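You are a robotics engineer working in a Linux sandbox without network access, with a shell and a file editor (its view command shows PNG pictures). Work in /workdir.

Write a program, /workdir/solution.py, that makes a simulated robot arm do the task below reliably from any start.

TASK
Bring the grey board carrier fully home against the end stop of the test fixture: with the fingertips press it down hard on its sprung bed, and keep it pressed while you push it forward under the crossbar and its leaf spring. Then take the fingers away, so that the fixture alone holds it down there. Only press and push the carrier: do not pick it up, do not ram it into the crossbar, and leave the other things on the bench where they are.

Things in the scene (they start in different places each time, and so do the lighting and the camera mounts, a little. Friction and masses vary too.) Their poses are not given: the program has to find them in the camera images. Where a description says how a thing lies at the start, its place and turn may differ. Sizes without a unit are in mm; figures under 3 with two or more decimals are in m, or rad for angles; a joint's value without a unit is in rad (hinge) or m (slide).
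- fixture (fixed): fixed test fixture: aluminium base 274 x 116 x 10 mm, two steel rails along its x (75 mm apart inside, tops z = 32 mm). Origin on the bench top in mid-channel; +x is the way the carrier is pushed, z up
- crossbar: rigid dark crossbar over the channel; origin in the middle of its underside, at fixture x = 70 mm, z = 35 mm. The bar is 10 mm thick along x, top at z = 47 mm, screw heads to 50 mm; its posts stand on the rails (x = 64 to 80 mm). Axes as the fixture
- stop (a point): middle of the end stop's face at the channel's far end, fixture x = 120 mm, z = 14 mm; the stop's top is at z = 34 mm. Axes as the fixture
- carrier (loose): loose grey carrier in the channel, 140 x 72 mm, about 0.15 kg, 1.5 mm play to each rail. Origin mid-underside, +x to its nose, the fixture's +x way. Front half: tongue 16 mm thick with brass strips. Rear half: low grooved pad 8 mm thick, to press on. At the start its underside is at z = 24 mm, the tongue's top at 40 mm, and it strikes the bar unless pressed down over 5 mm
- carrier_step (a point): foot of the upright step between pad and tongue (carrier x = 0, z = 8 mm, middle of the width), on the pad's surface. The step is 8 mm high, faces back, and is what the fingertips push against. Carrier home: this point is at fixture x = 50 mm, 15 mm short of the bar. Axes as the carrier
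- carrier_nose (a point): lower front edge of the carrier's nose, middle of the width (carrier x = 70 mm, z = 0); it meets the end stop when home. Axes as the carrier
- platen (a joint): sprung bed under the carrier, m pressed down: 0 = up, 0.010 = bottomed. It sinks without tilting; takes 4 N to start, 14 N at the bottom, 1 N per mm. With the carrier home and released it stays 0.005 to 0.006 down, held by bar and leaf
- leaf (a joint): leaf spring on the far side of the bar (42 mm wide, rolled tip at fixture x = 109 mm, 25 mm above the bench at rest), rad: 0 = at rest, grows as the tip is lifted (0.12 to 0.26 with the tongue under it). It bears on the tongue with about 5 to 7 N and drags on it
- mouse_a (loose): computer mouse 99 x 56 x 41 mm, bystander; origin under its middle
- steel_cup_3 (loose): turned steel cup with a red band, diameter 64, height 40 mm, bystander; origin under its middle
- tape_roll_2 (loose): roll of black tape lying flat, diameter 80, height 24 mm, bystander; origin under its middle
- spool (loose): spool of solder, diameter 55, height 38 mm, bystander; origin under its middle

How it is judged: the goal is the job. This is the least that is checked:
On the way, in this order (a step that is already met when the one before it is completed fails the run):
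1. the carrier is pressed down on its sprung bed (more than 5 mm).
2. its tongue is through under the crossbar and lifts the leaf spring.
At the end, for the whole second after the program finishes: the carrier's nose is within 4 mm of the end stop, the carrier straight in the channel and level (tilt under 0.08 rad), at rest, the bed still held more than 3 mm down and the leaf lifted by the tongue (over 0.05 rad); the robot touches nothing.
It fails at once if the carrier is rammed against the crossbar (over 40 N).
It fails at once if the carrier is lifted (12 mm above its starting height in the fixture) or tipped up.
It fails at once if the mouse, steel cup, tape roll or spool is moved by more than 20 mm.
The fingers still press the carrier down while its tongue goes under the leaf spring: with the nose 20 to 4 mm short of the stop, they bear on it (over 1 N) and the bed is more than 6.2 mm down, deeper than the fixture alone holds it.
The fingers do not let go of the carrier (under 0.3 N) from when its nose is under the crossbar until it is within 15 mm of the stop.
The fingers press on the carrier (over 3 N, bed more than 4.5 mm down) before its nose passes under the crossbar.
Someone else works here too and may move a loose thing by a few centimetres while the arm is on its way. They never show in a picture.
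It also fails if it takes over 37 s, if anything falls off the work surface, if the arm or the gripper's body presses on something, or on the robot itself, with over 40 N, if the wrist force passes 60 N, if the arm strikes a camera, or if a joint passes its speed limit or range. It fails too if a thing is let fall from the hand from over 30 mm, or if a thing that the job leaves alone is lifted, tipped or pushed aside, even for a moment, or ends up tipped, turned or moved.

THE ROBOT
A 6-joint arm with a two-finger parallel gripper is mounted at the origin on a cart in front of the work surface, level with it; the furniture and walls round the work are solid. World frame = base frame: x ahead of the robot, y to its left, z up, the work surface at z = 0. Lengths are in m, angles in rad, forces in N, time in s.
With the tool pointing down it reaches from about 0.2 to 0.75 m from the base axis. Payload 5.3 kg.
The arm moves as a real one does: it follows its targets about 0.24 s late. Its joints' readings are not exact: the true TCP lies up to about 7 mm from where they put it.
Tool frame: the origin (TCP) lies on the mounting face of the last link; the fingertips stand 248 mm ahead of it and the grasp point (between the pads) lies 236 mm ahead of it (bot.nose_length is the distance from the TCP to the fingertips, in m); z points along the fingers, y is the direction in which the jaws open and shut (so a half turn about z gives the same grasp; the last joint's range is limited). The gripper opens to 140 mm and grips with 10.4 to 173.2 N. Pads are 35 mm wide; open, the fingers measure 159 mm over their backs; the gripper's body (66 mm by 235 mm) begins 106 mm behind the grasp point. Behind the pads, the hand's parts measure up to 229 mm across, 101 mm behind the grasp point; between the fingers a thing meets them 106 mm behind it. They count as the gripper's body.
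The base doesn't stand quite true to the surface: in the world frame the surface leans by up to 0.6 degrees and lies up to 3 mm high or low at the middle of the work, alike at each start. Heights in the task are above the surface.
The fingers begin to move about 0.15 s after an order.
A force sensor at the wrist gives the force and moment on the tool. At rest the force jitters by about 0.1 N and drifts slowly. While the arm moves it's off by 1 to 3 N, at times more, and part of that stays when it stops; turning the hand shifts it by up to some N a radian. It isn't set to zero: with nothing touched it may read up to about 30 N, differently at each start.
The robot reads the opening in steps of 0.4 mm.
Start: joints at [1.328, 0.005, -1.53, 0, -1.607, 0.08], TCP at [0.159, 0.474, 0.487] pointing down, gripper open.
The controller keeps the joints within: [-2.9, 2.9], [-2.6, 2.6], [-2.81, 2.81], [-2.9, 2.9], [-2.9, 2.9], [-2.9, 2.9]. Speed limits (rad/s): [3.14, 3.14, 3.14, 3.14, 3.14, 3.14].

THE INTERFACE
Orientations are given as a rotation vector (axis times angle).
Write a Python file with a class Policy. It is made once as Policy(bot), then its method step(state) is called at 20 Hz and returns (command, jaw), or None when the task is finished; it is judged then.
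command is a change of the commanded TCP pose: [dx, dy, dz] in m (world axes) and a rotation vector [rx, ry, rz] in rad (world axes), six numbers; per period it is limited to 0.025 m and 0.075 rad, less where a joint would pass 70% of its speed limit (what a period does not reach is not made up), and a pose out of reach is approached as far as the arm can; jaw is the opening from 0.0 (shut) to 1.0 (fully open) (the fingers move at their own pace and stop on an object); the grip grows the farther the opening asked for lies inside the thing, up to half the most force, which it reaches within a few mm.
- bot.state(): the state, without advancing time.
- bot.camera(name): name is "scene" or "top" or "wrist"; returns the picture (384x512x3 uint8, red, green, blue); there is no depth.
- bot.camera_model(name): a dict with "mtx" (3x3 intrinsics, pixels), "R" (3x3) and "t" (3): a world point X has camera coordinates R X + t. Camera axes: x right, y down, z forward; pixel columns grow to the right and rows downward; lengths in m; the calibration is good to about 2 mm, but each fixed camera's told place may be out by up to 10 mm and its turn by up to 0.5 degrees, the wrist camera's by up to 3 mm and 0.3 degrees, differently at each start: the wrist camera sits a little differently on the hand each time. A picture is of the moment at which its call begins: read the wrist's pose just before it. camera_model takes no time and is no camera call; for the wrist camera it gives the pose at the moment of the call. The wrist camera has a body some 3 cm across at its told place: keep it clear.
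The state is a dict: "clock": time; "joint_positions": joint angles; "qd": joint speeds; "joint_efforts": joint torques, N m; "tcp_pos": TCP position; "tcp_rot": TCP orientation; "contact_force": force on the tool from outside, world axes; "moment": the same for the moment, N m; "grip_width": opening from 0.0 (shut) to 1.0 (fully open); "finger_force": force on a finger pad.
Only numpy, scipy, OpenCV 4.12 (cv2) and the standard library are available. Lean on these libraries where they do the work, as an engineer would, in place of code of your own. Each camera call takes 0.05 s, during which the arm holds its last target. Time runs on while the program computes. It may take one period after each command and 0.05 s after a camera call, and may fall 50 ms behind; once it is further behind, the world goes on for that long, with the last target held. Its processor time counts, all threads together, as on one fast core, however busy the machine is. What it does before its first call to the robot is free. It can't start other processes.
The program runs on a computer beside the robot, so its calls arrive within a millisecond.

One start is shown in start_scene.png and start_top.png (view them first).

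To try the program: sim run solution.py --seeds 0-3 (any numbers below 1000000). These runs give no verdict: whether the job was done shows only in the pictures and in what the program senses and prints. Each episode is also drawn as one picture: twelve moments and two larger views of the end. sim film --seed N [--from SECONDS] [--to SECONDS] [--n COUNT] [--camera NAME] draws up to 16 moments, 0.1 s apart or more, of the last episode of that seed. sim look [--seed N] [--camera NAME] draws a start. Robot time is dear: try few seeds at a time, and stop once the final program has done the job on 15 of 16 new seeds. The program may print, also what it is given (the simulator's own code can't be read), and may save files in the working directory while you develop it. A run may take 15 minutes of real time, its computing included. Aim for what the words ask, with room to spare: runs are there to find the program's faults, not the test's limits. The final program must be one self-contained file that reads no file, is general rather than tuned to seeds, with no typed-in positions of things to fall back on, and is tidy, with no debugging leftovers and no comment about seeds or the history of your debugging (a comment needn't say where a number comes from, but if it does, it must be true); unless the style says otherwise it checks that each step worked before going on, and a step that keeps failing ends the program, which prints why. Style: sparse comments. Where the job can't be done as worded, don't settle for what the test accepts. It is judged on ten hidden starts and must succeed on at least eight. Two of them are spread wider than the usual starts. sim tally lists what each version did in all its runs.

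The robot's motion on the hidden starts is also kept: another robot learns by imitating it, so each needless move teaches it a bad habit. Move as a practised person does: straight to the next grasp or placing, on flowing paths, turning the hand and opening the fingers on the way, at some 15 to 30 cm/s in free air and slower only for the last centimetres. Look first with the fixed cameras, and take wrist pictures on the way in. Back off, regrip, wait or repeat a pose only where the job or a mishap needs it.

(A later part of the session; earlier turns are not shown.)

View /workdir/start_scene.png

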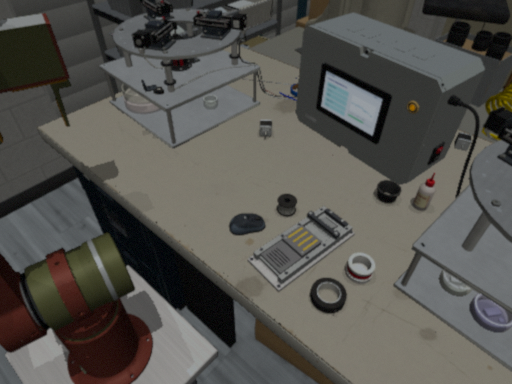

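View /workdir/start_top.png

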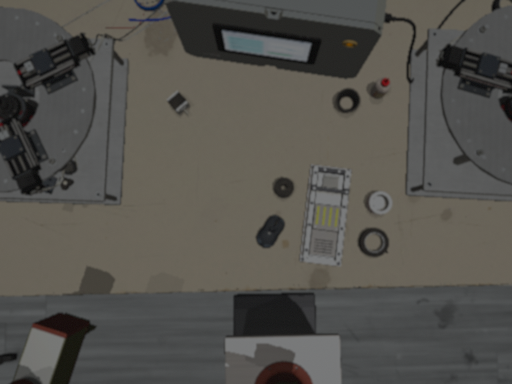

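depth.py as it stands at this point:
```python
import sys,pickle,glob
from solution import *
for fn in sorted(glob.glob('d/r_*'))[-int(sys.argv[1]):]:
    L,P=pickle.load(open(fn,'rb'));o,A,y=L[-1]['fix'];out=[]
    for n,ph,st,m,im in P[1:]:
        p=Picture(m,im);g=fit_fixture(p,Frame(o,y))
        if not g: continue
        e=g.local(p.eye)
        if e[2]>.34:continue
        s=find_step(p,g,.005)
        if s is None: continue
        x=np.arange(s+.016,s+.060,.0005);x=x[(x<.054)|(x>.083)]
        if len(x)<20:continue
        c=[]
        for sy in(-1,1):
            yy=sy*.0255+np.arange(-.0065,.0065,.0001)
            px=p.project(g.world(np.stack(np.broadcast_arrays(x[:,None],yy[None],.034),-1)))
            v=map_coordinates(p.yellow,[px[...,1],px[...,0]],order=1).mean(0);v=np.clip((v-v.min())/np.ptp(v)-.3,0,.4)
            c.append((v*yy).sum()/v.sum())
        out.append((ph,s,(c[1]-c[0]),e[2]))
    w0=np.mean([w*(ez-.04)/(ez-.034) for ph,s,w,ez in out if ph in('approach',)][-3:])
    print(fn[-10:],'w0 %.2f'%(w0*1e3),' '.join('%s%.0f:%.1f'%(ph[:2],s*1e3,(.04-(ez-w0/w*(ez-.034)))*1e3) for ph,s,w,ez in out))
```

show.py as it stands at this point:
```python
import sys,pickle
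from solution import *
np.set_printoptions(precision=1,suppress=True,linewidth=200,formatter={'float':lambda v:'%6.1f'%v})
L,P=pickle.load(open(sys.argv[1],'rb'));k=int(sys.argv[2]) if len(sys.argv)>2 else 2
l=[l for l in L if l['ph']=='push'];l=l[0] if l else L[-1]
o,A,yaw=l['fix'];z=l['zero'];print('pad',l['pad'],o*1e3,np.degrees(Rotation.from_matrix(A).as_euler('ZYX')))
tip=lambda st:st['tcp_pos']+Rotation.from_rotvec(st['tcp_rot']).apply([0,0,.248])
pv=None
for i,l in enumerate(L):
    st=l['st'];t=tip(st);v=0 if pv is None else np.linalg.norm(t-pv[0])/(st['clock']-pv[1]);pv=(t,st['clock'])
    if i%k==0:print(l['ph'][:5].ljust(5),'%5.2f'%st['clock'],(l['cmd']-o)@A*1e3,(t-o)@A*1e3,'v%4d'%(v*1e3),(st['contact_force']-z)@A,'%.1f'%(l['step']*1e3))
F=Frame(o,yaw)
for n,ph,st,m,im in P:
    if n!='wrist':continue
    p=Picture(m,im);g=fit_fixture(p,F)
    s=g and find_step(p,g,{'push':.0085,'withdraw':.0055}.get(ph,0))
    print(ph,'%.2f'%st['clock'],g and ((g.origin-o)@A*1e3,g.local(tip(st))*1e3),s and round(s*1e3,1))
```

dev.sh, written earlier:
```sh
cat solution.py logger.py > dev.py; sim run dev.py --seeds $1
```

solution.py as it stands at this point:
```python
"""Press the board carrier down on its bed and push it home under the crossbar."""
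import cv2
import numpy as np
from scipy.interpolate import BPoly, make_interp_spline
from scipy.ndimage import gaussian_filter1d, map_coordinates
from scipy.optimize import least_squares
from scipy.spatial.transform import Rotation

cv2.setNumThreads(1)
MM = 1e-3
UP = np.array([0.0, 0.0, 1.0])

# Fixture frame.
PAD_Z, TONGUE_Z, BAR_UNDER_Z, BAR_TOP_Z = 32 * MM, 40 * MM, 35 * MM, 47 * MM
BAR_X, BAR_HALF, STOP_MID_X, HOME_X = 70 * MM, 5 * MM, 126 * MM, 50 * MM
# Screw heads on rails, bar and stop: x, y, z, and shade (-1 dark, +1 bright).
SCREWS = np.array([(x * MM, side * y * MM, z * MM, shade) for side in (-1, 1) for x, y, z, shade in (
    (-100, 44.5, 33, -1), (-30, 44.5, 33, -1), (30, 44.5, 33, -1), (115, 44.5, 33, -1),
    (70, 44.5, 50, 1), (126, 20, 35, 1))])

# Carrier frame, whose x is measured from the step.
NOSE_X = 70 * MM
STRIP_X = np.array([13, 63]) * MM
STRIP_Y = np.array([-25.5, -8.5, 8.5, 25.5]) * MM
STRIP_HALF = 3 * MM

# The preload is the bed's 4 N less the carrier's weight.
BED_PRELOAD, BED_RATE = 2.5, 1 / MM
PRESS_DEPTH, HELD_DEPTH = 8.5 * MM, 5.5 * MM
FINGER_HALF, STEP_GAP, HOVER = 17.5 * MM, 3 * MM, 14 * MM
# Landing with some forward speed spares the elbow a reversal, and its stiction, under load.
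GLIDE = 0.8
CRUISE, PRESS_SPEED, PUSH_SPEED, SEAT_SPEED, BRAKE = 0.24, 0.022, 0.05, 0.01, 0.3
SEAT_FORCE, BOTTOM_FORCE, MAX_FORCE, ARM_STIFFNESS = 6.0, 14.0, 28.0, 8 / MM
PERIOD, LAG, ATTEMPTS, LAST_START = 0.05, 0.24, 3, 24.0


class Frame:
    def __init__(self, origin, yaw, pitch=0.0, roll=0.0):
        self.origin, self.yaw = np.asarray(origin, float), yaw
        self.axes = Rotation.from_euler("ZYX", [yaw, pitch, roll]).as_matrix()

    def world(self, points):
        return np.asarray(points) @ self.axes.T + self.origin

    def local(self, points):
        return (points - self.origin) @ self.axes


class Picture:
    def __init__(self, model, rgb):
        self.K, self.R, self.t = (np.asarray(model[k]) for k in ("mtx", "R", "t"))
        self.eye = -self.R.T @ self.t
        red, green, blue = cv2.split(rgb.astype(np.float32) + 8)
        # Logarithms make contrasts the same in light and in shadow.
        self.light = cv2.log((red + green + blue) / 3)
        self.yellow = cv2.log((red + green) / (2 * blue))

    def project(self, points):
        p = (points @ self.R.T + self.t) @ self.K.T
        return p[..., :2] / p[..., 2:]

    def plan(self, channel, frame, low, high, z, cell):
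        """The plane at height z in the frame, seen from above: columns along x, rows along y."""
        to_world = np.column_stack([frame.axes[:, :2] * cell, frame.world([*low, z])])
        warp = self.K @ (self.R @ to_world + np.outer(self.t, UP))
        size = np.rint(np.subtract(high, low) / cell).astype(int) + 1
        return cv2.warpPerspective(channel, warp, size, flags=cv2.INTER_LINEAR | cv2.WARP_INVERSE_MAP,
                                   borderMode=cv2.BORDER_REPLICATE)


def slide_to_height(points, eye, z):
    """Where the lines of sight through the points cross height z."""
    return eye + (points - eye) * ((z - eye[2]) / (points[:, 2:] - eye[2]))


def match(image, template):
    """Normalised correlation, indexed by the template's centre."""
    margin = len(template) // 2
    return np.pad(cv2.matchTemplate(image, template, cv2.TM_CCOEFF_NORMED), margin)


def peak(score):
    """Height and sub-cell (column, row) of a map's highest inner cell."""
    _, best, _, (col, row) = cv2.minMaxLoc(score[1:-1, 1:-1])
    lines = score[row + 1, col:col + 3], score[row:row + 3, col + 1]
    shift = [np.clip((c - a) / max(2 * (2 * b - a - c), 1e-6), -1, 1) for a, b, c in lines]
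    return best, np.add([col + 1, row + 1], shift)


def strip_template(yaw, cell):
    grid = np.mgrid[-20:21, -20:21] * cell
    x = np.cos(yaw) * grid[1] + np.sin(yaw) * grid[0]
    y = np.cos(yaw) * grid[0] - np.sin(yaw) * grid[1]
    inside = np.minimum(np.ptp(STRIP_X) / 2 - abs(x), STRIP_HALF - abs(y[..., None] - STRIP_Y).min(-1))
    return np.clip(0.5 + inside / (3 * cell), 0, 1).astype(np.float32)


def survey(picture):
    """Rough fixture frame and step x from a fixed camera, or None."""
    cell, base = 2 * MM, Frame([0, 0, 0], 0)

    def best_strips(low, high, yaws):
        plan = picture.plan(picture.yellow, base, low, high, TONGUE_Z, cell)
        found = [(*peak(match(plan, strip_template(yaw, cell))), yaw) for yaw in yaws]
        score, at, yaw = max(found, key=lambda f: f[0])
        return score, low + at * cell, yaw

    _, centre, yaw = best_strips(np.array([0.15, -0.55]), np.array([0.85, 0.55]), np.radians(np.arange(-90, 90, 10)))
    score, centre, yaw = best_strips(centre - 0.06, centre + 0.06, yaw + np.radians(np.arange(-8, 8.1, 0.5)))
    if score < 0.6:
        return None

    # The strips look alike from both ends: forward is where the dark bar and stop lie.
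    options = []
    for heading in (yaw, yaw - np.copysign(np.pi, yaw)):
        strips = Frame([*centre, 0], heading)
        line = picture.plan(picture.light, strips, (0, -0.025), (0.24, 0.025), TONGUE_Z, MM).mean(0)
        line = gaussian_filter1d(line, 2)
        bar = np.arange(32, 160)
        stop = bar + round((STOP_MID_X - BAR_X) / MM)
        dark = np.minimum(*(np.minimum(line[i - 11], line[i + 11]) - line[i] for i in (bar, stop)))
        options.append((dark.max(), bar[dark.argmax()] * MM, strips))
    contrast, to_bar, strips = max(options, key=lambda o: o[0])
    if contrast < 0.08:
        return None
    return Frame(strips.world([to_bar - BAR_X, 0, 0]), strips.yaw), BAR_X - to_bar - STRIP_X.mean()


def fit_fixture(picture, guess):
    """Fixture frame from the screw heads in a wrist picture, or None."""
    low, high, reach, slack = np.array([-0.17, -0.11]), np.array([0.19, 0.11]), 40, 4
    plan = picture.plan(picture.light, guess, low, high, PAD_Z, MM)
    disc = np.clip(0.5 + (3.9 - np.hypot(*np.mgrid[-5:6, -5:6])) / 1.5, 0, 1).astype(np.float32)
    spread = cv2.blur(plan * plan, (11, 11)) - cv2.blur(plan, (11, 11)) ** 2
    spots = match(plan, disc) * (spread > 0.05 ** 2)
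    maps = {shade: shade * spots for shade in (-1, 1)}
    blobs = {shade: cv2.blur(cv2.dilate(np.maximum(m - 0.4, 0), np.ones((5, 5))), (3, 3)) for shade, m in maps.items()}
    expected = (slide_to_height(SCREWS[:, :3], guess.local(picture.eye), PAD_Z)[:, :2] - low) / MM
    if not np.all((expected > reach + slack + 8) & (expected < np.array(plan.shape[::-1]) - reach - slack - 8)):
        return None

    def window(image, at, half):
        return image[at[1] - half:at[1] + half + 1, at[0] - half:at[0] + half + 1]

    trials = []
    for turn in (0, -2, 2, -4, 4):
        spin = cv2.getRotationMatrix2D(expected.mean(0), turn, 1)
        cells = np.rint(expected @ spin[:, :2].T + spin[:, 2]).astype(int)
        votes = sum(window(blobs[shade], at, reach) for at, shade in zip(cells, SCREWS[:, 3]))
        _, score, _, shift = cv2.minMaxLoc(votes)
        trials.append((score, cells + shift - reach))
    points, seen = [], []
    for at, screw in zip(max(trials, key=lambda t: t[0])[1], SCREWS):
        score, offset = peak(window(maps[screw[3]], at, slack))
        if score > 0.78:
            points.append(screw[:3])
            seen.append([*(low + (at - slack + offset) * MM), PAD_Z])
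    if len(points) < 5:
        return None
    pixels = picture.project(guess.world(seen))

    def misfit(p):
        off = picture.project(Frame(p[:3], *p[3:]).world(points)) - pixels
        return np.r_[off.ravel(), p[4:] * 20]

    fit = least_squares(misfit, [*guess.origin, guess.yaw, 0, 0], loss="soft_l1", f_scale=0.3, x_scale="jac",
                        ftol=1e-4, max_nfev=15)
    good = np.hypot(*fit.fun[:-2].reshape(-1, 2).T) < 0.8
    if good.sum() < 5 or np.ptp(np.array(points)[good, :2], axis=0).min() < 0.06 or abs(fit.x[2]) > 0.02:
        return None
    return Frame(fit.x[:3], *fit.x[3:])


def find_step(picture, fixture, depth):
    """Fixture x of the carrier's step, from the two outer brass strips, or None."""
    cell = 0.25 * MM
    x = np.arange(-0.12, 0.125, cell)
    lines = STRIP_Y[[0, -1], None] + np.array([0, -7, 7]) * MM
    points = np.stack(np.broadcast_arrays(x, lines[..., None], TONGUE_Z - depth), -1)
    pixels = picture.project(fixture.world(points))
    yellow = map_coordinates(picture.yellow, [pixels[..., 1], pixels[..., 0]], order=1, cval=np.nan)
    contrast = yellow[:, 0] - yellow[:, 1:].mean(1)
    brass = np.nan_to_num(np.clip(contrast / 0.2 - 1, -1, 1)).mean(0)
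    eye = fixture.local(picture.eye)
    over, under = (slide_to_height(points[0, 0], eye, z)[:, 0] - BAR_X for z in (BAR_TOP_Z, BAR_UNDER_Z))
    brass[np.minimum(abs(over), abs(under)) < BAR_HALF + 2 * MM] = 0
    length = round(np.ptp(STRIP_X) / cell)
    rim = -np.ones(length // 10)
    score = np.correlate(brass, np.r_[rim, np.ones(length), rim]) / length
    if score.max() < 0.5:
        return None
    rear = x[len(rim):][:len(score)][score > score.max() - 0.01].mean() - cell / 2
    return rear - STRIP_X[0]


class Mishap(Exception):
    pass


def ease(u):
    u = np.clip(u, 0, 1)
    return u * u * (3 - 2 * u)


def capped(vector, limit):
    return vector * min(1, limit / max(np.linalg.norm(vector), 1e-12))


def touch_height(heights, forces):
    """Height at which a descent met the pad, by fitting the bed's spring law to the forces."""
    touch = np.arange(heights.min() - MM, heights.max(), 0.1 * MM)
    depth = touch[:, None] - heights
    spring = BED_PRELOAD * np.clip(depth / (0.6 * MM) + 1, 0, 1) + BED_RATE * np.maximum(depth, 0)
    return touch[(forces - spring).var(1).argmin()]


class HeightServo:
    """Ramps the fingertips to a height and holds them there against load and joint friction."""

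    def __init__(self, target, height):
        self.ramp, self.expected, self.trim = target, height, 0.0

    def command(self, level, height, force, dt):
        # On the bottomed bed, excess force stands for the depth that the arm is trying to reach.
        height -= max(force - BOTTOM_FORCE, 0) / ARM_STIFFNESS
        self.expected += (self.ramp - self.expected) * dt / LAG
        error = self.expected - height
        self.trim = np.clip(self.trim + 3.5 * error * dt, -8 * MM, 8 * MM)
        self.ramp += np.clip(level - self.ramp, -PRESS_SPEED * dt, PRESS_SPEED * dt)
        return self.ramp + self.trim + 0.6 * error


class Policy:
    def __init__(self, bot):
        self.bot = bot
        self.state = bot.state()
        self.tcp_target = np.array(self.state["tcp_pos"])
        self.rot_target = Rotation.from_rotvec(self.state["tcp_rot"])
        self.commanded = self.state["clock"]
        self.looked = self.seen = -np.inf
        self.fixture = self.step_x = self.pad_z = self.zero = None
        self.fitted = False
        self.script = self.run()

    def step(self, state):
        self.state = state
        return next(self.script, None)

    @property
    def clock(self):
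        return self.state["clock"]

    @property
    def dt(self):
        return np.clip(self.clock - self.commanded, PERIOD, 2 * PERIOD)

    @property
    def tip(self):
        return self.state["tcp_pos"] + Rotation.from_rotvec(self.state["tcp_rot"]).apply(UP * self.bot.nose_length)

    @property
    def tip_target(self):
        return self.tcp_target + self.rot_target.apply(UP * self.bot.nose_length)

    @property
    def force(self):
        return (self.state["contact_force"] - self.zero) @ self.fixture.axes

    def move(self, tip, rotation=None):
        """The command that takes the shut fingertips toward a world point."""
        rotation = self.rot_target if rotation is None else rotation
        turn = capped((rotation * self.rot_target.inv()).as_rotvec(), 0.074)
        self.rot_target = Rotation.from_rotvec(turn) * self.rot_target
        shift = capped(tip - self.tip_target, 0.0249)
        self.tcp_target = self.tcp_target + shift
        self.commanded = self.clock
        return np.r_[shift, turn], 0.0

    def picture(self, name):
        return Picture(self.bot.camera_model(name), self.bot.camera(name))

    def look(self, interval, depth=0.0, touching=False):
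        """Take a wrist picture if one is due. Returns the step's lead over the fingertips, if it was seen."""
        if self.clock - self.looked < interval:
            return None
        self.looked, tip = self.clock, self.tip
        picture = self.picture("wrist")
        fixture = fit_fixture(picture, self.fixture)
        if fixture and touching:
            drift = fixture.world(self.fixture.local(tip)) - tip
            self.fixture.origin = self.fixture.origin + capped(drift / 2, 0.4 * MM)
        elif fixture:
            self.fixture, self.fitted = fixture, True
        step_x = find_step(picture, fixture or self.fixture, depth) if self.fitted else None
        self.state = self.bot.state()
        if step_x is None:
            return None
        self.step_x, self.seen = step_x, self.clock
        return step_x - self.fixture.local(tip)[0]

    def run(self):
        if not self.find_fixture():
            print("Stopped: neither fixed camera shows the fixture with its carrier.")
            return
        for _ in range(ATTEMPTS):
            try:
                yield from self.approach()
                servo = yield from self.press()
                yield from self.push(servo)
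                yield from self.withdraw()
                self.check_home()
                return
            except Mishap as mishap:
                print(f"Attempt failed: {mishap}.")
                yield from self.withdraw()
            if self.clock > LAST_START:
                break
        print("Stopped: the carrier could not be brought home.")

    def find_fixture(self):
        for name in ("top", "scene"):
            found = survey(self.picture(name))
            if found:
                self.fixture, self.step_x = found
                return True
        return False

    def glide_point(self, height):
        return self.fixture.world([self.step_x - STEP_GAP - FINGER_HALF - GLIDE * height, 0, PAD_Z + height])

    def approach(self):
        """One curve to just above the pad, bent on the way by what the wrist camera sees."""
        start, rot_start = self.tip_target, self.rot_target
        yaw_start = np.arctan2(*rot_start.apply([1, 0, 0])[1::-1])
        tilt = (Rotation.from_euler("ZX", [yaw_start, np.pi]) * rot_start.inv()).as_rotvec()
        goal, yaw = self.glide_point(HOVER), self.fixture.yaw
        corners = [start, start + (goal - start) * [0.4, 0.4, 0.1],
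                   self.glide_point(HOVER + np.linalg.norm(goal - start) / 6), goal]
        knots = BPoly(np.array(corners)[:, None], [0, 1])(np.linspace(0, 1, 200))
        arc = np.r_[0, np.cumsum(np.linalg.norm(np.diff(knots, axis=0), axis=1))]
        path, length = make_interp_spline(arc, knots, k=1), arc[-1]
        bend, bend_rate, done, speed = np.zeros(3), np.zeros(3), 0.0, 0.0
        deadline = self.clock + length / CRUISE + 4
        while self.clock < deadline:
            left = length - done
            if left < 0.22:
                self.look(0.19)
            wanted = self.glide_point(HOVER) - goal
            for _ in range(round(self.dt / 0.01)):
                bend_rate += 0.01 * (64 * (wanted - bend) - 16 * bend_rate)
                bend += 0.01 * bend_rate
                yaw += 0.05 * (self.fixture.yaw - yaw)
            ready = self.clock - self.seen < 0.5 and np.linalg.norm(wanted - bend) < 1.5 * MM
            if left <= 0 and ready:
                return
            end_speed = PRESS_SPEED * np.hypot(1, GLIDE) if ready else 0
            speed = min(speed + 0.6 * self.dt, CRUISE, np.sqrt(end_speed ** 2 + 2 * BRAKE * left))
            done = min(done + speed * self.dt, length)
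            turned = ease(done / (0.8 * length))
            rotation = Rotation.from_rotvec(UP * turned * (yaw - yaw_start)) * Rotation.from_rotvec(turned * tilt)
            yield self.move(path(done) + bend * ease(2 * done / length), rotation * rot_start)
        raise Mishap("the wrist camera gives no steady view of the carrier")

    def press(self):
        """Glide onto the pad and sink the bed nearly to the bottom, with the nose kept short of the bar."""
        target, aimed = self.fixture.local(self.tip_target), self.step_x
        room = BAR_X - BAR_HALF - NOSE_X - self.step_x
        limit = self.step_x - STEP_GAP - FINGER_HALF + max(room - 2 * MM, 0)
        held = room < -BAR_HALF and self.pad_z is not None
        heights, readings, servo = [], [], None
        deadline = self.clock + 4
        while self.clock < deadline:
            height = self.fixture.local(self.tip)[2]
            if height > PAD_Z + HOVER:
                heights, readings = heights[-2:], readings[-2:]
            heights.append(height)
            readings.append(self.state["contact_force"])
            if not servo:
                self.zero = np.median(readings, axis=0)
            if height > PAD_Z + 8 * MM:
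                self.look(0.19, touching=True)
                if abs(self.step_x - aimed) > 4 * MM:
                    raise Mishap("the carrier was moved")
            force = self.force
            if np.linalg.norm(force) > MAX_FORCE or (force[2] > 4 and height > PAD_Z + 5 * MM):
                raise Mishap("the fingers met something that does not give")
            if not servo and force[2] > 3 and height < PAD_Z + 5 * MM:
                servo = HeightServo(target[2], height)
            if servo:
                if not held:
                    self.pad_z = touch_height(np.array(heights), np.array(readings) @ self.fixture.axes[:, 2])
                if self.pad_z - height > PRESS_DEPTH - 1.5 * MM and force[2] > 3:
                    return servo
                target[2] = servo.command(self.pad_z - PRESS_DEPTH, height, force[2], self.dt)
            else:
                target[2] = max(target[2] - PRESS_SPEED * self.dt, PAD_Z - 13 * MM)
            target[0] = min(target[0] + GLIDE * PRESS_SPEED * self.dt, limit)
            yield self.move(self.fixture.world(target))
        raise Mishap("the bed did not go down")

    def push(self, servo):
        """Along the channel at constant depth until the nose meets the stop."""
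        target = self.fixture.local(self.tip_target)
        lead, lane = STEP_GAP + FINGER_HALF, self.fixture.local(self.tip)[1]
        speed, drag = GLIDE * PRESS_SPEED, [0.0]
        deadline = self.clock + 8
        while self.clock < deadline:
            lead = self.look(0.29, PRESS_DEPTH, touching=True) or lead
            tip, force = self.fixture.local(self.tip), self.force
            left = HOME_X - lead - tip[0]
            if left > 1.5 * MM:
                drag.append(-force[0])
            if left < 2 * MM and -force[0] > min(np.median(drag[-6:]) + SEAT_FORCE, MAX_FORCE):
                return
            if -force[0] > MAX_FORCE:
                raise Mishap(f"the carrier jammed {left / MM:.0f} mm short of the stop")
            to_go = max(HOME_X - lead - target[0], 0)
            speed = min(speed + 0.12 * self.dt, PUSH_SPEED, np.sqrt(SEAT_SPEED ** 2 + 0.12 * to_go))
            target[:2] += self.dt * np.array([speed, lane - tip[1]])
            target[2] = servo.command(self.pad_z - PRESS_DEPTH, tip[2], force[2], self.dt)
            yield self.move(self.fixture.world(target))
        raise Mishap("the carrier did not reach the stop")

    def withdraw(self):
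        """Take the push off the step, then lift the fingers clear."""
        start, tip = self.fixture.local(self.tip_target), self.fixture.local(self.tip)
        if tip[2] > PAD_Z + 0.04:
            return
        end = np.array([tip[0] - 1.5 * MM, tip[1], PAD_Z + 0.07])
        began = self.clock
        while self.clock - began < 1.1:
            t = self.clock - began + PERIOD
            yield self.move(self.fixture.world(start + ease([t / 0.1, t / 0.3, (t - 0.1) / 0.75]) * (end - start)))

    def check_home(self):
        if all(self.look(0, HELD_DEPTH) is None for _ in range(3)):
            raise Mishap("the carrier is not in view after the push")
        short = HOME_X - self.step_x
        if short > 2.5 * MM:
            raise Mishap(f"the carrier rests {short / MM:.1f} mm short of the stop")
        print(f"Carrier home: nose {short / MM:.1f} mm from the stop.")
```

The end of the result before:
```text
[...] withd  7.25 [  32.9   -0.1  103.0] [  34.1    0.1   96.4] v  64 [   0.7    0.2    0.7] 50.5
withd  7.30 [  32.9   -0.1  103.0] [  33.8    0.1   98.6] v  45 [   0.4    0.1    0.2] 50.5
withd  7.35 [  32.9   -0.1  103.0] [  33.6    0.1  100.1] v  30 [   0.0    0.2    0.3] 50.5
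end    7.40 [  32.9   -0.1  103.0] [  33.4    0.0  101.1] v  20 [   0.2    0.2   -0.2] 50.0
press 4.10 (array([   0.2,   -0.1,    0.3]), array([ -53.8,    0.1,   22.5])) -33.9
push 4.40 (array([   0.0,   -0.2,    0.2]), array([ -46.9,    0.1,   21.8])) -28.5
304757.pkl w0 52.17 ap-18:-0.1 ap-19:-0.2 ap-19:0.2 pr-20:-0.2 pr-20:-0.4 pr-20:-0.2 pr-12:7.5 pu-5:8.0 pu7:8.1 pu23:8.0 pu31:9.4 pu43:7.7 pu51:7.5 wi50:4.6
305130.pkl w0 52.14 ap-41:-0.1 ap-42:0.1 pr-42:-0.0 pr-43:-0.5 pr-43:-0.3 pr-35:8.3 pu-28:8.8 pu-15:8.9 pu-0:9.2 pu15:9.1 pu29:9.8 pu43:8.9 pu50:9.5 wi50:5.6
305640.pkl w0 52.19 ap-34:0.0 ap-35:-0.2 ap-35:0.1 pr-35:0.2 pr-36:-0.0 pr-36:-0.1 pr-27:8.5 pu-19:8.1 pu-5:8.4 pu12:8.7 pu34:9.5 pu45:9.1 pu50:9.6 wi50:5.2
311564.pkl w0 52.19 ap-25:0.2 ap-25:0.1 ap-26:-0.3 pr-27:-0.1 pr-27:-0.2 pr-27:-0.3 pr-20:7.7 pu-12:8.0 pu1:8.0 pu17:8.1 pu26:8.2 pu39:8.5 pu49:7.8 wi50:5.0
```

```bash
cd /workdir; python3 - <<'E'
s=open('solution.py').read()
def r(a,b):
    global s
    assert s.count(a)==1,a
    s=s.replace(a,b)
r("[-25.5, -8.5, 8.5, 25.5]","[-26, -8.7, 8.7, 26]")
r("FINGER_HALF, STEP_GAP, HOVER = 17.5 * MM, 3 * MM, 14 * MM","FINGER_HALF, STEP_GAP, HOVER = 15 * MM, 4.5 * MM, 14 * MM")
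r("to_go = max(HOME_X - lead - target[0], 0)","to_go = max(HOME_X - lead - target[0] - 2 * MM, 0)")
r("tip[0] - 1.5 * MM","tip[0] - 2.5 * MM")
r("PRESS_DEPTH - 1.5 * MM and force[2] > 3:","PRESS_DEPTH - 1.5 * MM and force[2] > (2 if held else 6):")
r("""            left = length - done
            if left < 0.22:
                self.look(0.19)
""","""            if length - done < 0.22:
                self.look(0.19)
            # The fixed cameras alone are too rough to come any closer on.
            left = max(length - done - (0 if self.fitted else 0.05), 0)
""")
open('solution.py','w').write(s)
E
mkdir -p lk; for s in $(seq 100 129); do f=$(sim look --seed $s --camera top | awk '{print $2}'); mv $f lk/$s.png; done
cat > t2.py <<'E'
import glob,pickle
src=open('solution.py').read().replace("    if contrast < 0.08:","    print('%.2f'%score,['%.2f'%o[0] for o in options],end=' ')\n    if contrast < 0.08:")
exec(src)
m=pickle.load(open('d/p0.pkl','rb'))['top'][0];T=[]
for fn in sorted(glob.glob('lk/*.png')):
    im=cv2.imread(fn);p=Picture(m,im[...,::-1]);r=survey(p)
    if not r: print(fn,None);continue
    f,s=r;print(fn,(f.origin*1e3).round(),round(np.degrees(f.yaw)),round(s*1e3))
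    q=p.plan(im,f,(-.16,-.1),(.16,.1),.04,.001)
    for x in(s,.07,.126):cv2.line(q,(int(160+x*1e3),30),(int(160+x*1e3),45),(0,0,255))
    T.append(q)
T+=[T[0]*0]*(-len(T)%5);cv2.imwrite('m.png',np.vstack([np.hstack(T[i:i+5]) for i in range(0,len(T),5)]))
E
python3 t2.py
cat > t3.py <<'E'
import glob,pickle,sys
src=open('solution.py').read().replace("    if len(points) < 5:","    print(len(points),end='')\n    if len(points) < 5:").replace("    if score.max() < 0.5:","    print('(%.2f %.2f)'%(score.max(),np.nanpercentile(contrast[:,brass>.9],10) if (brass>.9).any() else 0),end='')\n    if score.max() < 0.5:")
exec(src)
for fn in sorted(glob.glob('d/r_*'))[-int(sys.argv[1]):]:
    L,P=pickle.load(open(fn,'rb'));o,A,y=L[-1]['fix']
    for n,ph,st,m,im in P[1:]:
        p=Picture(m,im);g=fit_fixture(p,Frame(o,y))
        if g: find_step(p,g,.008*(ph=='push'))
        else: print('X',end='')
        print(' ',end='')
    print()
E
python3 t3.py 4
```

View /workdir/m.png

```text
0.97 ['0.28', '0.01'] lk/100.png [554. 163.   0.] -24 -11
0.97 ['0.29', '0.01'] lk/101.png [536.  94.   0.] 4 -32
0.97 ['0.40', '0.01'] lk/102.png [452.  93.   0.] -9 -20
0.97 ['0.33', '0.01'] lk/103.png [517. -82.   0.] 18 -15
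0.98 ['0.37', '0.02'] lk/104.png [503. 180.   0.] -19 -31
0.97 ['0.27', '0.02'] lk/105.png [563.  94.   0.] 2 -28
0.98 ['0.15', '0.01'] lk/106.png [506. -71.   0.] -2 -11
0.97 ['0.41', '0.01'] lk/107.png [515.  75.   0.] 13 -25
0.98 ['0.29', '0.02'] lk/108.png [560. 127.   0.] -9 -35
0.97 ['0.37', '0.00'] lk/109.png [511. 204.   0.] -9 -25
0.98 ['0.42', '0.01'] lk/110.png [484. 123.   0.] -2 -33
0.97 ['0.23', '0.01'] lk/111.png [530.  46.   0.] 9 -19
0.97 ['0.27', '0.01'] lk/112.png [595.  22.   0.] -24 -39
0.97 ['0.22', '0.02'] lk/113.png [554.  -3.   0.] 4 -28
0.97 ['0.32', '0.01'] lk/114.png [ 506. -114.    0.] 10 -23
0.97 ['0.35', '0.01'] lk/115.png [527. 140.   0.] 16 -40
0.97 ['0.27', '0.01'] lk/116.png [507. 229.   0.] 22 -28
0.97 ['0.11', '0.00'] lk/117.png [499.   3.   0.] -8 -29
0.97 ['0.21', '0.01'] lk/118.png [510. 168.   0.] -16 -26
0.98 ['0.31', '0.01'] lk/119.png [486. 222.   0.] -17 -19
0.98 ['0.34', '0.01'] lk/120.png [541.  52.   0.] 8 -24
0.96 ['0.13', '0.01'] lk/121.png [590.  12.   0.] 4 -22
0.98 ['0.22', '0.01'] lk/122.png [559.  59.   0.] -14 -17
0.97 ['0.32', '0.01'] lk/123.png [591.  -2.   0.] -17 -34
0.98 ['0.33', '0.02'] lk/124.png [520.  34.   0.] 14 -21
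0.97 ['0.27', '0.01'] lk/125.png [600.  -0.   0.] -18 -39
0.98 ['0.38', '0.01'] lk/126.png [534. 246.   0.] 26 -38
0.98 ['0.29', '0.02'] lk/127.png [473.  72.   0.] 21 -33
0.98 ['0.21', '0.01'] lk/128.png [623. -22.   0.] -4 -40
0.98 ['0.42', '0.01'] lk/129.png [511.  58.   0.] 18 -18
6(1.04 0.67) 5(0.75 0.66) 5(0.82 0.64) 6(1.14 0.61) 6(1.15 0.58) 8(1.15 0.54) 8(1.15 0.50) 8(1.15 0.49) 6(1.15 0.49) 8(1.16 0.49) 9(1.15 0.50) 10(0.93 0.50) 10(0.83 0.48) 8(0.83 0.48) 8(0.81 0.51) 8(0.83 0.52) 10(0.85 0.53) 
X 5(1.15 0.63) 5(1.15 0.60) 6(1.15 0.54) 6(1.16 0.48) 8(1.16 0.43) 7(1.16 0.44) 7(1.16 0.45) 7(1.15 0.45) 6(1.14 0.49) 6(1.17 0.50) 8(1.17 0.51) 10(1.08 0.51) 10(0.85 0.52) 8(0.84 0.50) 8(0.82 0.49) 7(0.82 0.48) 10(0.85 0.44) 
X 8(1.15 0.55) 7(1.15 0.54) 6(1.15 0.52) 6(1.15 0.50) 8(1.16 0.49) 8(1.16 0.47) 8(1.16 0.47) 8(1.16 0.46) 6(1.14 0.47) 8(1.16 0.47) 10(1.16 0.47) 10(0.88 0.50) 6X 8(0.82 0.49) 8(0.80 0.50) 8(0.82 0.51) 10(0.85 0.50) 
5(0.82 0.63) 4X 5X 6(1.14 0.55) 6(1.14 0.53) 8(1.15 0.47) 8(1.14 0.46) 8(1.15 0.46) 6(1.15 0.46) 7(1.16 0.46) 8(1.16 0.47) 10(1.07 0.46) 10(0.85 0.43) 8(0.83 0.41) 7(0.81 0.42) 8(0.83 0.44) 9(0.85 0.49)
```

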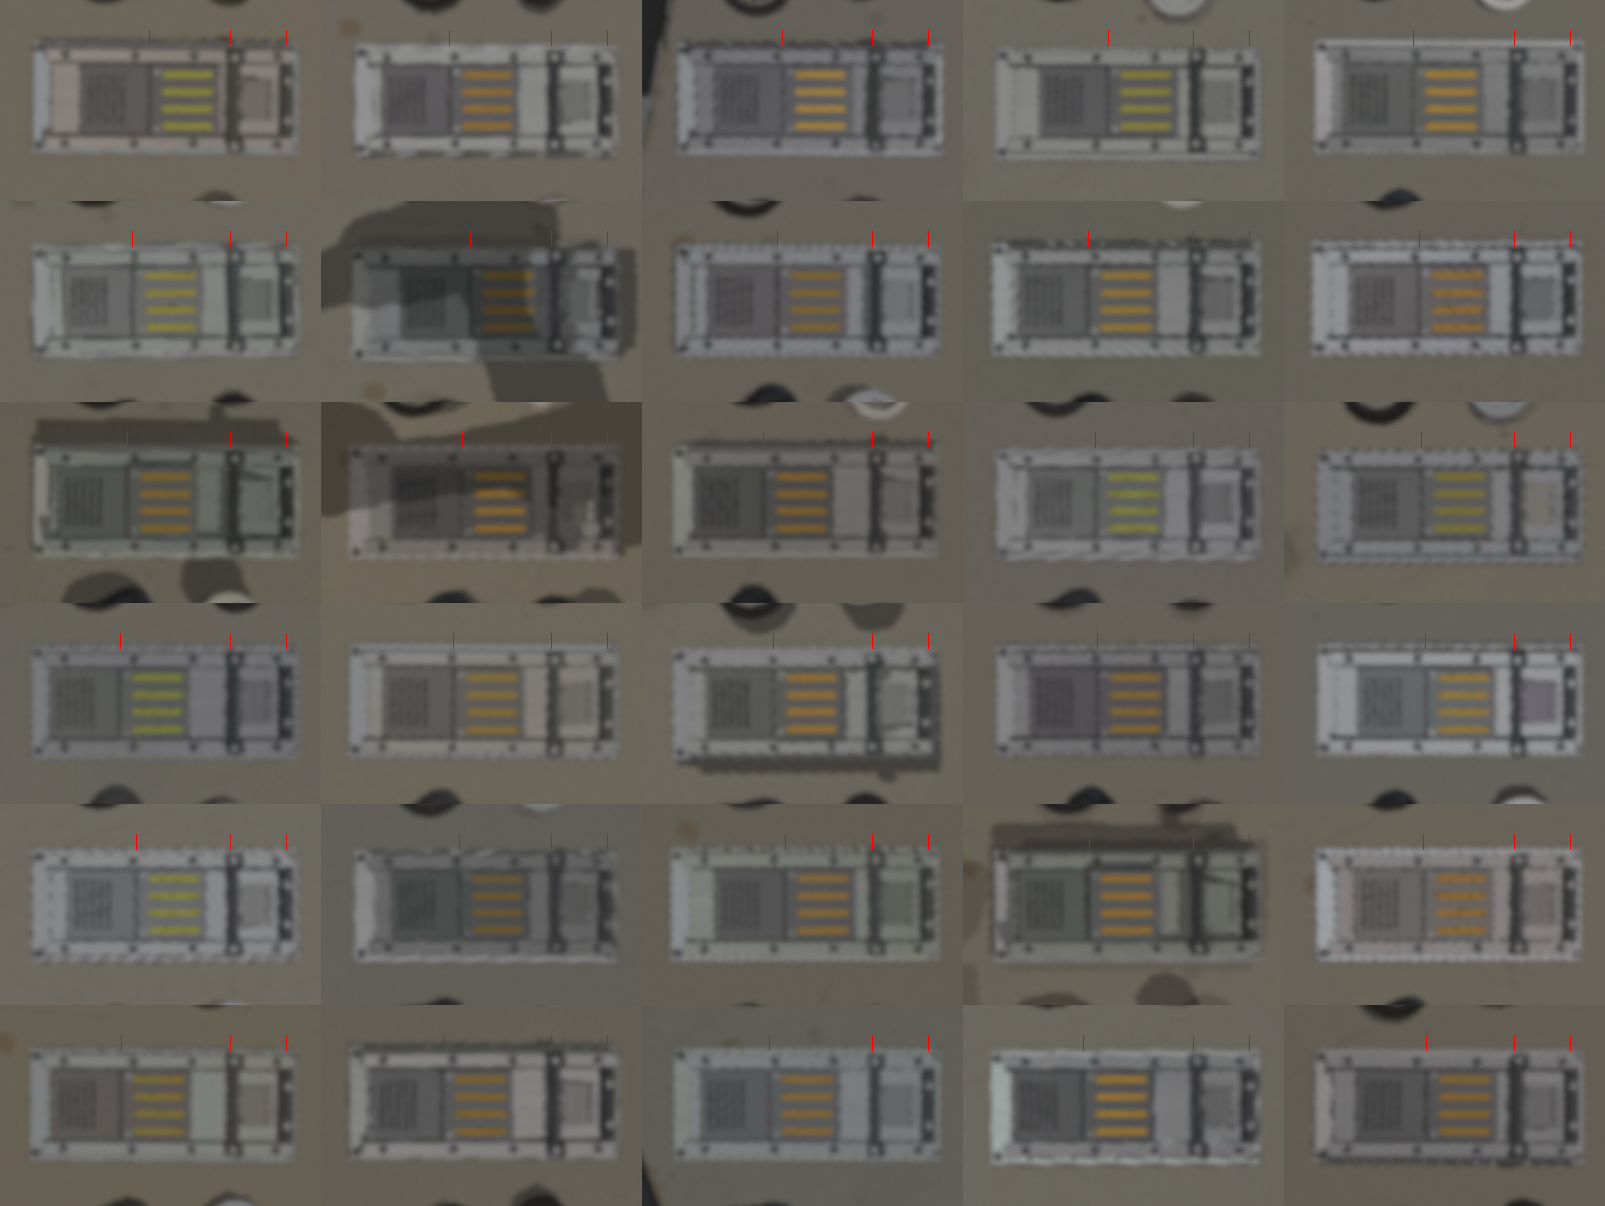

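```bash
cd /workdir; python3 - <<'E'
s=open('solution.py').read()
def r(a,b):
    global s
    assert s.count(a)==1,a
    s=s.replace(a,b)
r("contrast < 0.08","contrast < 0.05")
r("len(points) < 5","len(points) < 4")
r("good.sum() < 5 or np.ptp(np.array(points)[good, :2], axis=0).min() < 0.06","good.sum() < 4 or np.ptp(np.array(points)[good, :2], axis=0).min() < 0.05")
open('solution.py','w').write(s)
E
bash dev.sh 100,106,126,128; python3 plot.py 4; python3 depth.py 4; python3 t3.py 4
```

View /workdir/m.png

```text
seed 100: ran (8.3 s)
  peaks (forces smoothed over 0.04 s; joint_speed as a share of its limit): {'wrist_N': 15.72, 'joint_speed': 0.27}
  printed:
    Carrier home: nose -0.4 mm from the stop.
    d/r_1799221508777.pkl
seed 106: ran (9.0 s)
  peaks (forces smoothed over 0.04 s; joint_speed as a share of its limit): {'wrist_N': 16.46, 'joint_speed': 0.22}
  printed:
    Carrier home: nose -0.1 mm from the stop.
    d/r_1799221498451.pkl
seed 126: ran (8.4 s)
  peaks (forces smoothed over 0.04 s; joint_speed as a share of its limit): {'wrist_N': 19.94, 'joint_speed': 0.17}
  printed:
    Carrier home: nose -0.4 mm from the stop.
    d/r_1799221510062.pkl
seed 128: ran (9.25 s)
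  peaks (forces smoothed over 0.04 s; joint_speed as a share of its limit): {'wrist_N': 28.07, 'joint_speed': 0.19}
  printed:
    Carrier home: nose -0.1 mm from the stop.
    d/r_1799221497638.pkl
seed 100 drawn, picture: /workdir/pics/film_11_100.png
seed 106 drawn, picture: /workdir/pics/film_11_106.png
seed 126 drawn, picture: /workdir/pics/film_11_126.png
seed 128 drawn, picture: /workdir/pics/film_11_128.png
4 run
497638.pkl xy 592 -42 yaw -5 step0 -40.0/-42.1 pad 31.1 | depth push 7.9..8.6 leaf 8.5..8.6 Fz leaf min 12.2 max 20.9 Fx 19.2 Fy 1.7 lead 17.9 y 0.0 end 50.1 t 7.9 ++++++++++++++++++
498451.pkl xy 508 -101 yaw -1 step0 -11.0/-15.0 pad 31.3 | depth push 8.0..9.3 leaf 8.3..9.3 Fz leaf min 5.1 max 10.6 Fx 14.0 Fy 4.9 lead 16.1 y -1.9 end 50.1 t 7.7 +++++++++++++++++
508777.pkl xy 537 134 yaw -23 step0 -11.0/-15.0 pad 31.5 | depth push 7.9..9.1 leaf 8.3..9.1 Fz leaf min 4.5 max 10.7 Fx 13.1 Fy 5.8 lead 14.4 y -0.7 end 50.4 t 7.0 --+++++++++++++++
510062.pkl xy 508 216 yaw 25 step0 -37.0/-41.1 pad 31.8 | depth push 8.0..9.0 leaf 8.7..9.0 Fz leaf min 7.7 max 16.1 Fx 15.5 Fy 1.1 lead 15.6 y -0.5 end 50.4 t 7.0 -+++++++++++++++++
497638.pkl w0 52.11 ap-41:-0.1 ap-41:0.1 ap-42:0.0 pr-43:-0.7 pr-43:-0.4 pr-43:-0.7 pr-33:8.2 pu-26:8.9 pu-11:9.0 pu5:9.4 pu20:9.4 pu33:9.2 pu45:9.2 pu50:9.1 wi50:4.7
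498451.pkl w0 52.20 ap-14:-0.0 ap-14:0.0 ap-15:0.0 pr-15:-0.1 pr-16:-0.3 pr-16:-0.2 pr-8:7.7 pu-4:8.0 pu9:8.3 pu25:8.4 pu37:8.9 pu47:7.8 pu50:8.3 wi50:4.8
508777.pkl w0 52.16 ap-13:0.1 ap-14:-0.0 ap-15:-0.1 pr-15:-0.1 pr-15:-0.3 pr-16:-0.5 pr-9:8.4 pu-5:8.8 pu8:8.6 pu23:8.8 pu35:9.1 pu46:8.4 pu50:8.5 wi50:5.7
510062.pkl w0 52.18 ap-41:0.1 ap-41:-0.1 pr-41:-0.1 pr-42:-0.3 pr-42:-0.3 pr-35:8.3 pu-27:9.0 pu-13:8.6 pu3:8.9 pu19:8.6 pu30:9.6 pu43:9.8 pu51:9.7 wi50:6.2
(0.95 0.65) (0.87 0.60) (0.97 0.42) (1.14 0.39) (1.06 0.40) (1.04 0.42) (1.08 0.40) (1.10 0.44) (1.12 0.46) (1.12 0.48) (1.16 0.46) (1.16 0.47) (0.97 0.48) (0.83 0.49) (0.82 0.44) (0.81 0.43) (0.81 0.46) (0.86 0.45) 
(1.15 0.62) (1.15 0.61) (1.15 0.60) (1.16 0.58) (1.15 0.57) (1.16 0.55) (1.16 0.54) (1.16 0.53) (1.16 0.52) (1.15 0.52) (1.14 0.52) (0.89 0.52) (0.83 0.52) (0.82 0.50) (0.82 0.53) (0.82 0.52) (0.85 0.51) 
X X (0.79 0.48) (1.10 0.44) (1.11 0.42) (1.09 0.39) (1.13 0.42) (1.15 0.45) (1.15 0.47) (1.15 0.47) (1.16 0.47) (0.92 0.49) (0.84 0.44) (0.82 0.42) (0.80 0.43) (0.83 0.44) (0.85 0.53) 
X (1.15 0.58) (1.15 0.65) (1.15 0.65) (1.15 0.59) (1.15 0.65) (1.16 0.66) (1.15 0.66) (1.16 0.66) (1.15 0.67) (1.17 0.67) (1.16 0.67) (1.02 0.67) (0.84 0.66) (0.84 0.65) (0.82 0.66) (0.83 0.66) (0.85 0.62)
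```

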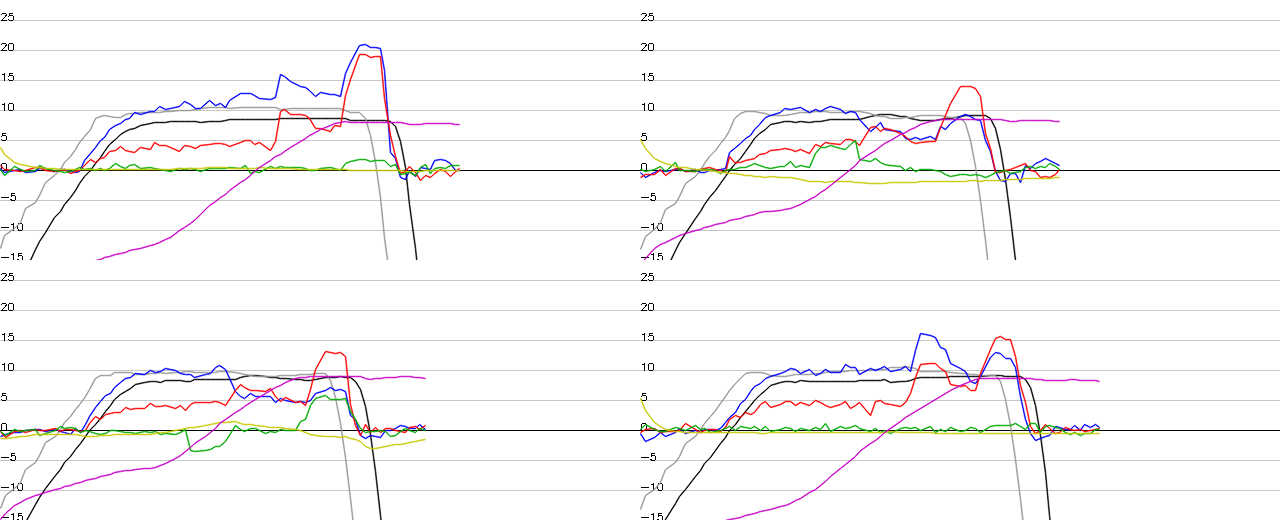

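```bash
cd /workdir; cat > inj.py <<'E'

_fs=find_step; _P=Policy; CUR=[None]
def find_step(p,f,d):
    s=_fs(p,f,d);me=CUR[0]
    if s is not None and not me.cut and f.local(me.tip)[2]>CUT: return s+.025
    me.cut=True
    return s
class Policy(_P):
    def __init__(s,bot):
        CUR[0]=s;s.cut=False;s.faked=not FAKE;super().__init__(bot)
    def check_home(s):
        if not s.faked: s.faked=True;raise Mishap('injected')
        super().check_home()
E
(cat solution.py logger.py; echo "CUT=.085;FAKE=True"; cat inj.py) > inj_a.py
(sed 's/max(room - 2 \* MM, 0)/0/' solution.py; cat logger.py; echo "CUT=.055;FAKE=False"; cat inj.py) > inj_b.py
sim run inj_a.py --seeds 3; sim run inj_b.py --seeds 1; sed -i 's/(t-t0)\*100/(t-t0)*min(100,630\/np.ptp(t))/' plot.py; python3 plot.py 2; python3 show.py $(ls d/r_* | tail -2 | head -1) 3 | head -75
```

View /workdir/m.png

```text
seed 3: ran (12.85 s)
  peaks (forces smoothed over 0.04 s; joint_speed as a share of its limit): {'wrist_N': 33.58, 'joint_speed': 0.2}
  printed:
    Attempt failed: injected.
    Carrier home: nose 0.2 mm from the stop.
    d/r_1799221554310.pkl
seed 3 drawn, picture: /workdir/pics/film_12_3.png
1 run
seed 1: ran (11.65 s)
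  peaks (forces smoothed over 0.04 s; joint_speed as a share of its limit): {'wrist_N': 21.19, 'joint_speed': 0.18}
  printed:
    Attempt failed: the carrier was moved.
    Carrier home: nose -0.3 mm from the stop.
    d/r_1799221578052.pkl
seed 1 drawn, picture: /workdir/pics/film_13_1.png
1 run
554310.pkl xy 485 61 yaw 5 step0 -41.0/50.0 pad 29.6 | depth push 7.1..8.5 leaf 7.1..8.5 Fz leaf min 4.6 max 32.6 Fx 16.5 Fy 4.2 lead 17.0 y 0.5 end 49.8 t 11.5 -+++++++++++++++++++++++++++
578052.pkl xy 567 71 yaw 24 step0 -33.0/-35.5 pad 31.5 | depth push 8.3..10.6 leaf 8.4..9.5 Fz leaf min 5.1 max 24.8 Fx 12.6 Fy 2.9 lead 14.8 y -0.9 end 50.3 t 10.3 -++++++++++++++++++++++++
pad 0.029642147809641053 [ 485.1   60.2    0.0] [   4.7    0.7    0.0]
appro  0.00 [-293.6  438.1  234.1] [-294.2  439.5  234.2] v   0 [   0.4    0.4    0.2] -41.0
appro  0.20 [-283.8  418.0  231.8] [-294.1  439.4  234.3] v   2 [  -0.8    1.1   -1.1] -41.0
appro  0.35 [-270.9  389.5  227.9] [-289.8  430.7  234.5] v 101 [  -0.6    1.7   -0.6] -41.0
appro  0.50 [-256.8  356.8  222.6] [-280.3  410.2  231.7] v 171 [  -1.1   -0.1    0.5] -41.0
appro  0.65 [-243.4  324.0  216.3] [-267.5  382.5  227.9] v 215 [   0.8    1.0    0.7] -41.0
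appro  0.80 [-230.4  291.2  209.1] [-254.0  351.5  222.8] v 232 [  -0.0    1.3   -1.7] -41.0
appro  0.95 [-217.8  258.4  201.2] [-240.6  319.2  216.6] v 237 [   0.6    0.6   -0.3] -41.0
appro  1.10 [-205.4  225.8  192.3] [-227.6  286.6  209.4] v 239 [   1.3    0.7   -0.8] -41.0
appro  1.25 [-193.0  193.5  182.5] [-215.0  254.0  201.3] v 239 [  -0.1   -0.2    1.0] -41.0
appro  1.40 [-180.5  161.5  171.7] [-202.5  221.6  192.2] v 239 [   0.5   -0.4   -0.3] -41.0
appro  1.55 [-167.8  130.0  159.8] [-190.0  189.5  182.2] v 239 [   0.8   -1.8   -0.3] -41.0
appro  1.75 [-150.1   89.1  141.9] [-174.1  149.1  168.0] v 215 [   0.7   -0.2    1.7] -41.0
appro  1.95 [-131.3   51.3  121.3] [-157.0  109.0  151.9] v 220 [   0.6   -1.6    0.1] -41.0
appro  2.15 [-100.1   22.8   96.0] [-137.7   70.8  135.1] v 219 [  -1.9    0.5    1.5] -16.7
appro  2.35 [ -73.2    6.0   71.3] [-112.7   38.8  111.4] v 224 [   0.9    0.9    1.3] -16.9
appro  2.55 [ -55.7    0.2   52.9] [ -89.1   15.8   84.1] v 185 [  -1.0   -0.8    0.6] -17.0
appro  2.75 [ -60.7   -0.1   45.3] [ -68.5    4.3   63.5] v 125 [   1.4   -0.5   -0.2] -42.0
appro  2.95 [ -69.0    0.0   45.6] [ -59.5    1.3   52.9] v  37 [   0.3   -0.2   -1.6] -42.2
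press  3.15 [ -70.5    0.1   44.6] [ -64.9    0.4   46.5] v  56 [  -0.1    0.3   -0.8] -42.1
press  3.35 [ -66.9    0.0   40.2] [ -69.2   -0.2   44.7] v   8 [  -0.2   -0.1   -0.0] -42.2
press  3.55 [ -63.4    0.1   35.9] [ -66.8    0.1   43.9] v  18 [  -0.1    0.6    0.4] -42.1
press  3.75 [ -59.9    0.1   31.5] [ -64.6    0.4   39.8] v  30 [   0.1    0.5    0.4] -42.1
press  3.90 [ -57.2    0.1   28.2] [ -63.7    0.5   34.3] v  37 [   0.5    0.1    0.3] -42.1
press  4.05 [ -54.6    0.1   24.9] [ -62.3    0.3   29.7] v  28 [  -1.4   -0.1    2.3] -42.1
press  4.20 [ -52.0    0.1   20.4] [ -58.1    0.2   27.3] v  33 [  -0.5    0.0    4.7] -42.1
press  4.35 [ -49.3    0.1   19.8] [ -54.6    0.2   24.2] v  29 [  -2.8   -0.4    7.3] -42.1
push   4.55 [ -43.6   -0.0   20.8] [ -51.1    0.2   21.5] v  19 [  -3.3    0.4   10.4] -33.9
push   4.70 [ -36.7   -0.0   20.9] [ -47.6    0.1   21.3] v  28 [  -3.4    0.4   11.1] -33.9
push   4.90 [ -26.6   -0.1   20.6] [ -40.5    0.1   21.6] v  37 [  -4.1    0.6   10.0] -26.9
push   5.05 [ -16.6   -0.1   20.6] [ -33.6    0.0   21.6] v  48 [  -3.1   -0.2   10.1] -14.4
push   5.25 [  -9.1   -0.1   20.5] [ -24.1   -0.0   21.4] v  49 [  -3.3   -0.7   10.9] -14.4
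push   5.45 [   0.9   -0.2   20.6] [ -13.7   -0.0   21.5] v  51 [  -3.1    0.0   12.0] -0.1
push   5.60 [   8.4   -0.2   20.5] [  -5.9    0.0   21.6] v  54 [  -3.6    0.1   11.7] -0.1
push   5.80 [  17.7   -0.2   20.4] [   4.6    0.1   21.7] v  49 [  -4.4    0.0   12.9] 16.1
push   5.95 [  24.6   -0.3   21.2] [  12.5    0.1   21.8] v  51 [  -9.2    0.2   19.1] 30.8
push   6.15 [  28.1   -0.3   21.0] [  21.3    0.2   21.9] v  42 [  -8.9   -0.1   15.5] 30.8
push   6.35 [  31.9   -0.4   20.9] [  28.4    0.2   22.0] v  31 [  -6.9    0.9   13.7] 41.1
push   6.50 [  33.5   -0.4   20.9] [  32.2    0.2   22.0] v  24 [  -7.1    0.3   14.6] 41.1
withd  6.70 [  33.4   -0.5   21.4] [  34.3    0.1   22.0] v   0 [ -14.1    2.0   21.1] 49.5
withd  6.85 [  31.8   -0.0   25.4] [  34.3    0.1   22.0] v   0 [ -15.9    2.5   20.9] 49.5
withd  7.00 [  31.8    0.1   42.5] [  34.3    0.1   22.1] v   1 [  -6.9    1.5    9.7] 49.5
withd  7.15 [  31.8    0.1   66.1] [  33.6   -0.0   27.1] v  65 [   1.6    0.3   -2.8] 49.5
withd  7.30 [  31.8    0.1   88.5] [  32.5   -0.1   45.7] v 145 [   0.5   -0.2   -1.2] 49.5
withd  7.45 [  31.8    0.1  101.7] [  33.0    0.0   69.1] v 155 [   0.4    0.5    0.6] 49.5
withd  7.60 [  31.8    0.1  102.8] [  33.1    0.1   88.6] v 111 [   0.0   -0.2    1.3] 49.5
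withd  7.75 [  31.8    0.1  102.8] [  32.6    0.0   98.4] v  44 [   0.1    0.1    0.4] 49.5
appro  7.95 [  26.7    0.1   93.6] [  32.0   -0.0  102.0] v  11 [   0.2    0.1    0.4] 50.1
appro  8.15 [  18.1    0.2   66.1] [  29.2   -0.4  100.1] v  40 [  -0.0   -0.1    1.2] 50.0
appro  8.35 [  18.1    0.2   47.9] [  22.3   -1.1   78.4] v 132 [   0.5   -0.1   -0.3] 50.0
press  8.55 [  21.6    0.2   43.2] [  20.4   -0.5   61.2] v  70 [   0.7   -0.1   -0.3] 50.1
press  8.75 [  25.1    0.2   38.8] [  21.8   -0.1   49.9] v  52 [   0.2    0.3   -0.6] 50.1
press  8.95 [  28.7    0.1   34.5] [  23.5    0.1   41.8] v  39 [   0.5   -0.0    0.1] 50.1
press  9.10 [  30.5    0.1   31.2] [  24.1    0.2   36.4] v  37 [   1.1    0.3   -0.1] 50.1
press  9.25 [  30.5    0.1   27.9] [  25.9    0.4   32.1] v  28 [   0.0    0.2    0.1] 50.1
press  9.40 [  30.5    0.1   24.6] [  28.7    0.7   30.0] v  20 [   0.2   -0.1    0.2] 50.1
press  9.55 [  30.5    0.1   21.3] [  30.7    0.9   28.0] v  18 [   0.2   -0.2    0.4] 50.1
press  9.70 [  30.5    0.1   19.6] [  32.8    1.2   26.2] v  18 [  -0.3   -0.2    0.4] 50.1
press  9.85 [  30.5    0.1   19.9] [  34.0    1.3   24.6] v  13 [   0.1    1.0    3.2] 50.1
push  10.05 [  32.6    0.0   21.2] [  33.3    0.6   22.7] v   8 [   2.5    1.7    5.0] 50.3
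push  10.20 [  34.1    0.1   21.4] [  33.1    0.3   22.0] v   6 [   2.3    3.3   14.3] 50.3
withd 10.40 [  30.7    0.2   22.9] [  33.3    0.3   21.8] v   2 [ -12.1    2.6   32.7] 49.9
withd 10.55 [  30.7    0.3   31.2] [  33.5    0.3   21.9] v   0 [  -9.1    1.2   28.4] 49.9
withd 10.70 [  30.7    0.3   51.0] [  33.1    0.3   22.2] v   7 [   4.5    0.4    4.7] 49.9
withd 10.85 [  30.7    0.2   74.6] [  28.1   -0.3   30.1] v  94 [   0.4    0.6   -2.5] 49.9
withd 11.00 [  30.7    0.2   94.5] [  29.6   -0.1   52.4] v 164 [   1.6   -0.4   -0.7] 49.9
withd 11.15 [  30.7    0.2  102.8] [  31.2    0.2   76.1] v 149 [   0.7   -0.3    0.0] 49.9
withd 11.30 [  30.7    0.2  102.8] [  31.6    0.0   92.9] v  89 [   0.1   -0.3    0.1] 49.9
withd 11.45 [  30.7    0.2  102.8] [  31.3   -0.2   99.9] v  30 [  -0.2    0.4    0.2] 49.9
approach 1.60 None None
approach 1.80 (array([  -0.6,   -0.9,   -1.0]), array([-168.8,  140.1,  165.1])) -41.7
approach 2.00 (array([  -0.5,   -0.6,   -1.4]), array([-151.3,   99.7,  149.9])) -41.7
approach 2.20 (array([  -0.3,   -0.1,   -1.4]), array([-130.7,   62.4,  131.6])) -41.9
approach 2.40 (array([  -0.3,    0.2,   -0.8]), array([-106.7,   31.8,  104.5])) -42.0
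approach 2.60 (array([  -0.3,    0.3,   -0.4]), array([ -82.8,   11.9,   78.7])) -42.0
Exception ignored on flushing sys.stdout:
BrokenPipeError: [Errno 32] Broken pipe
```

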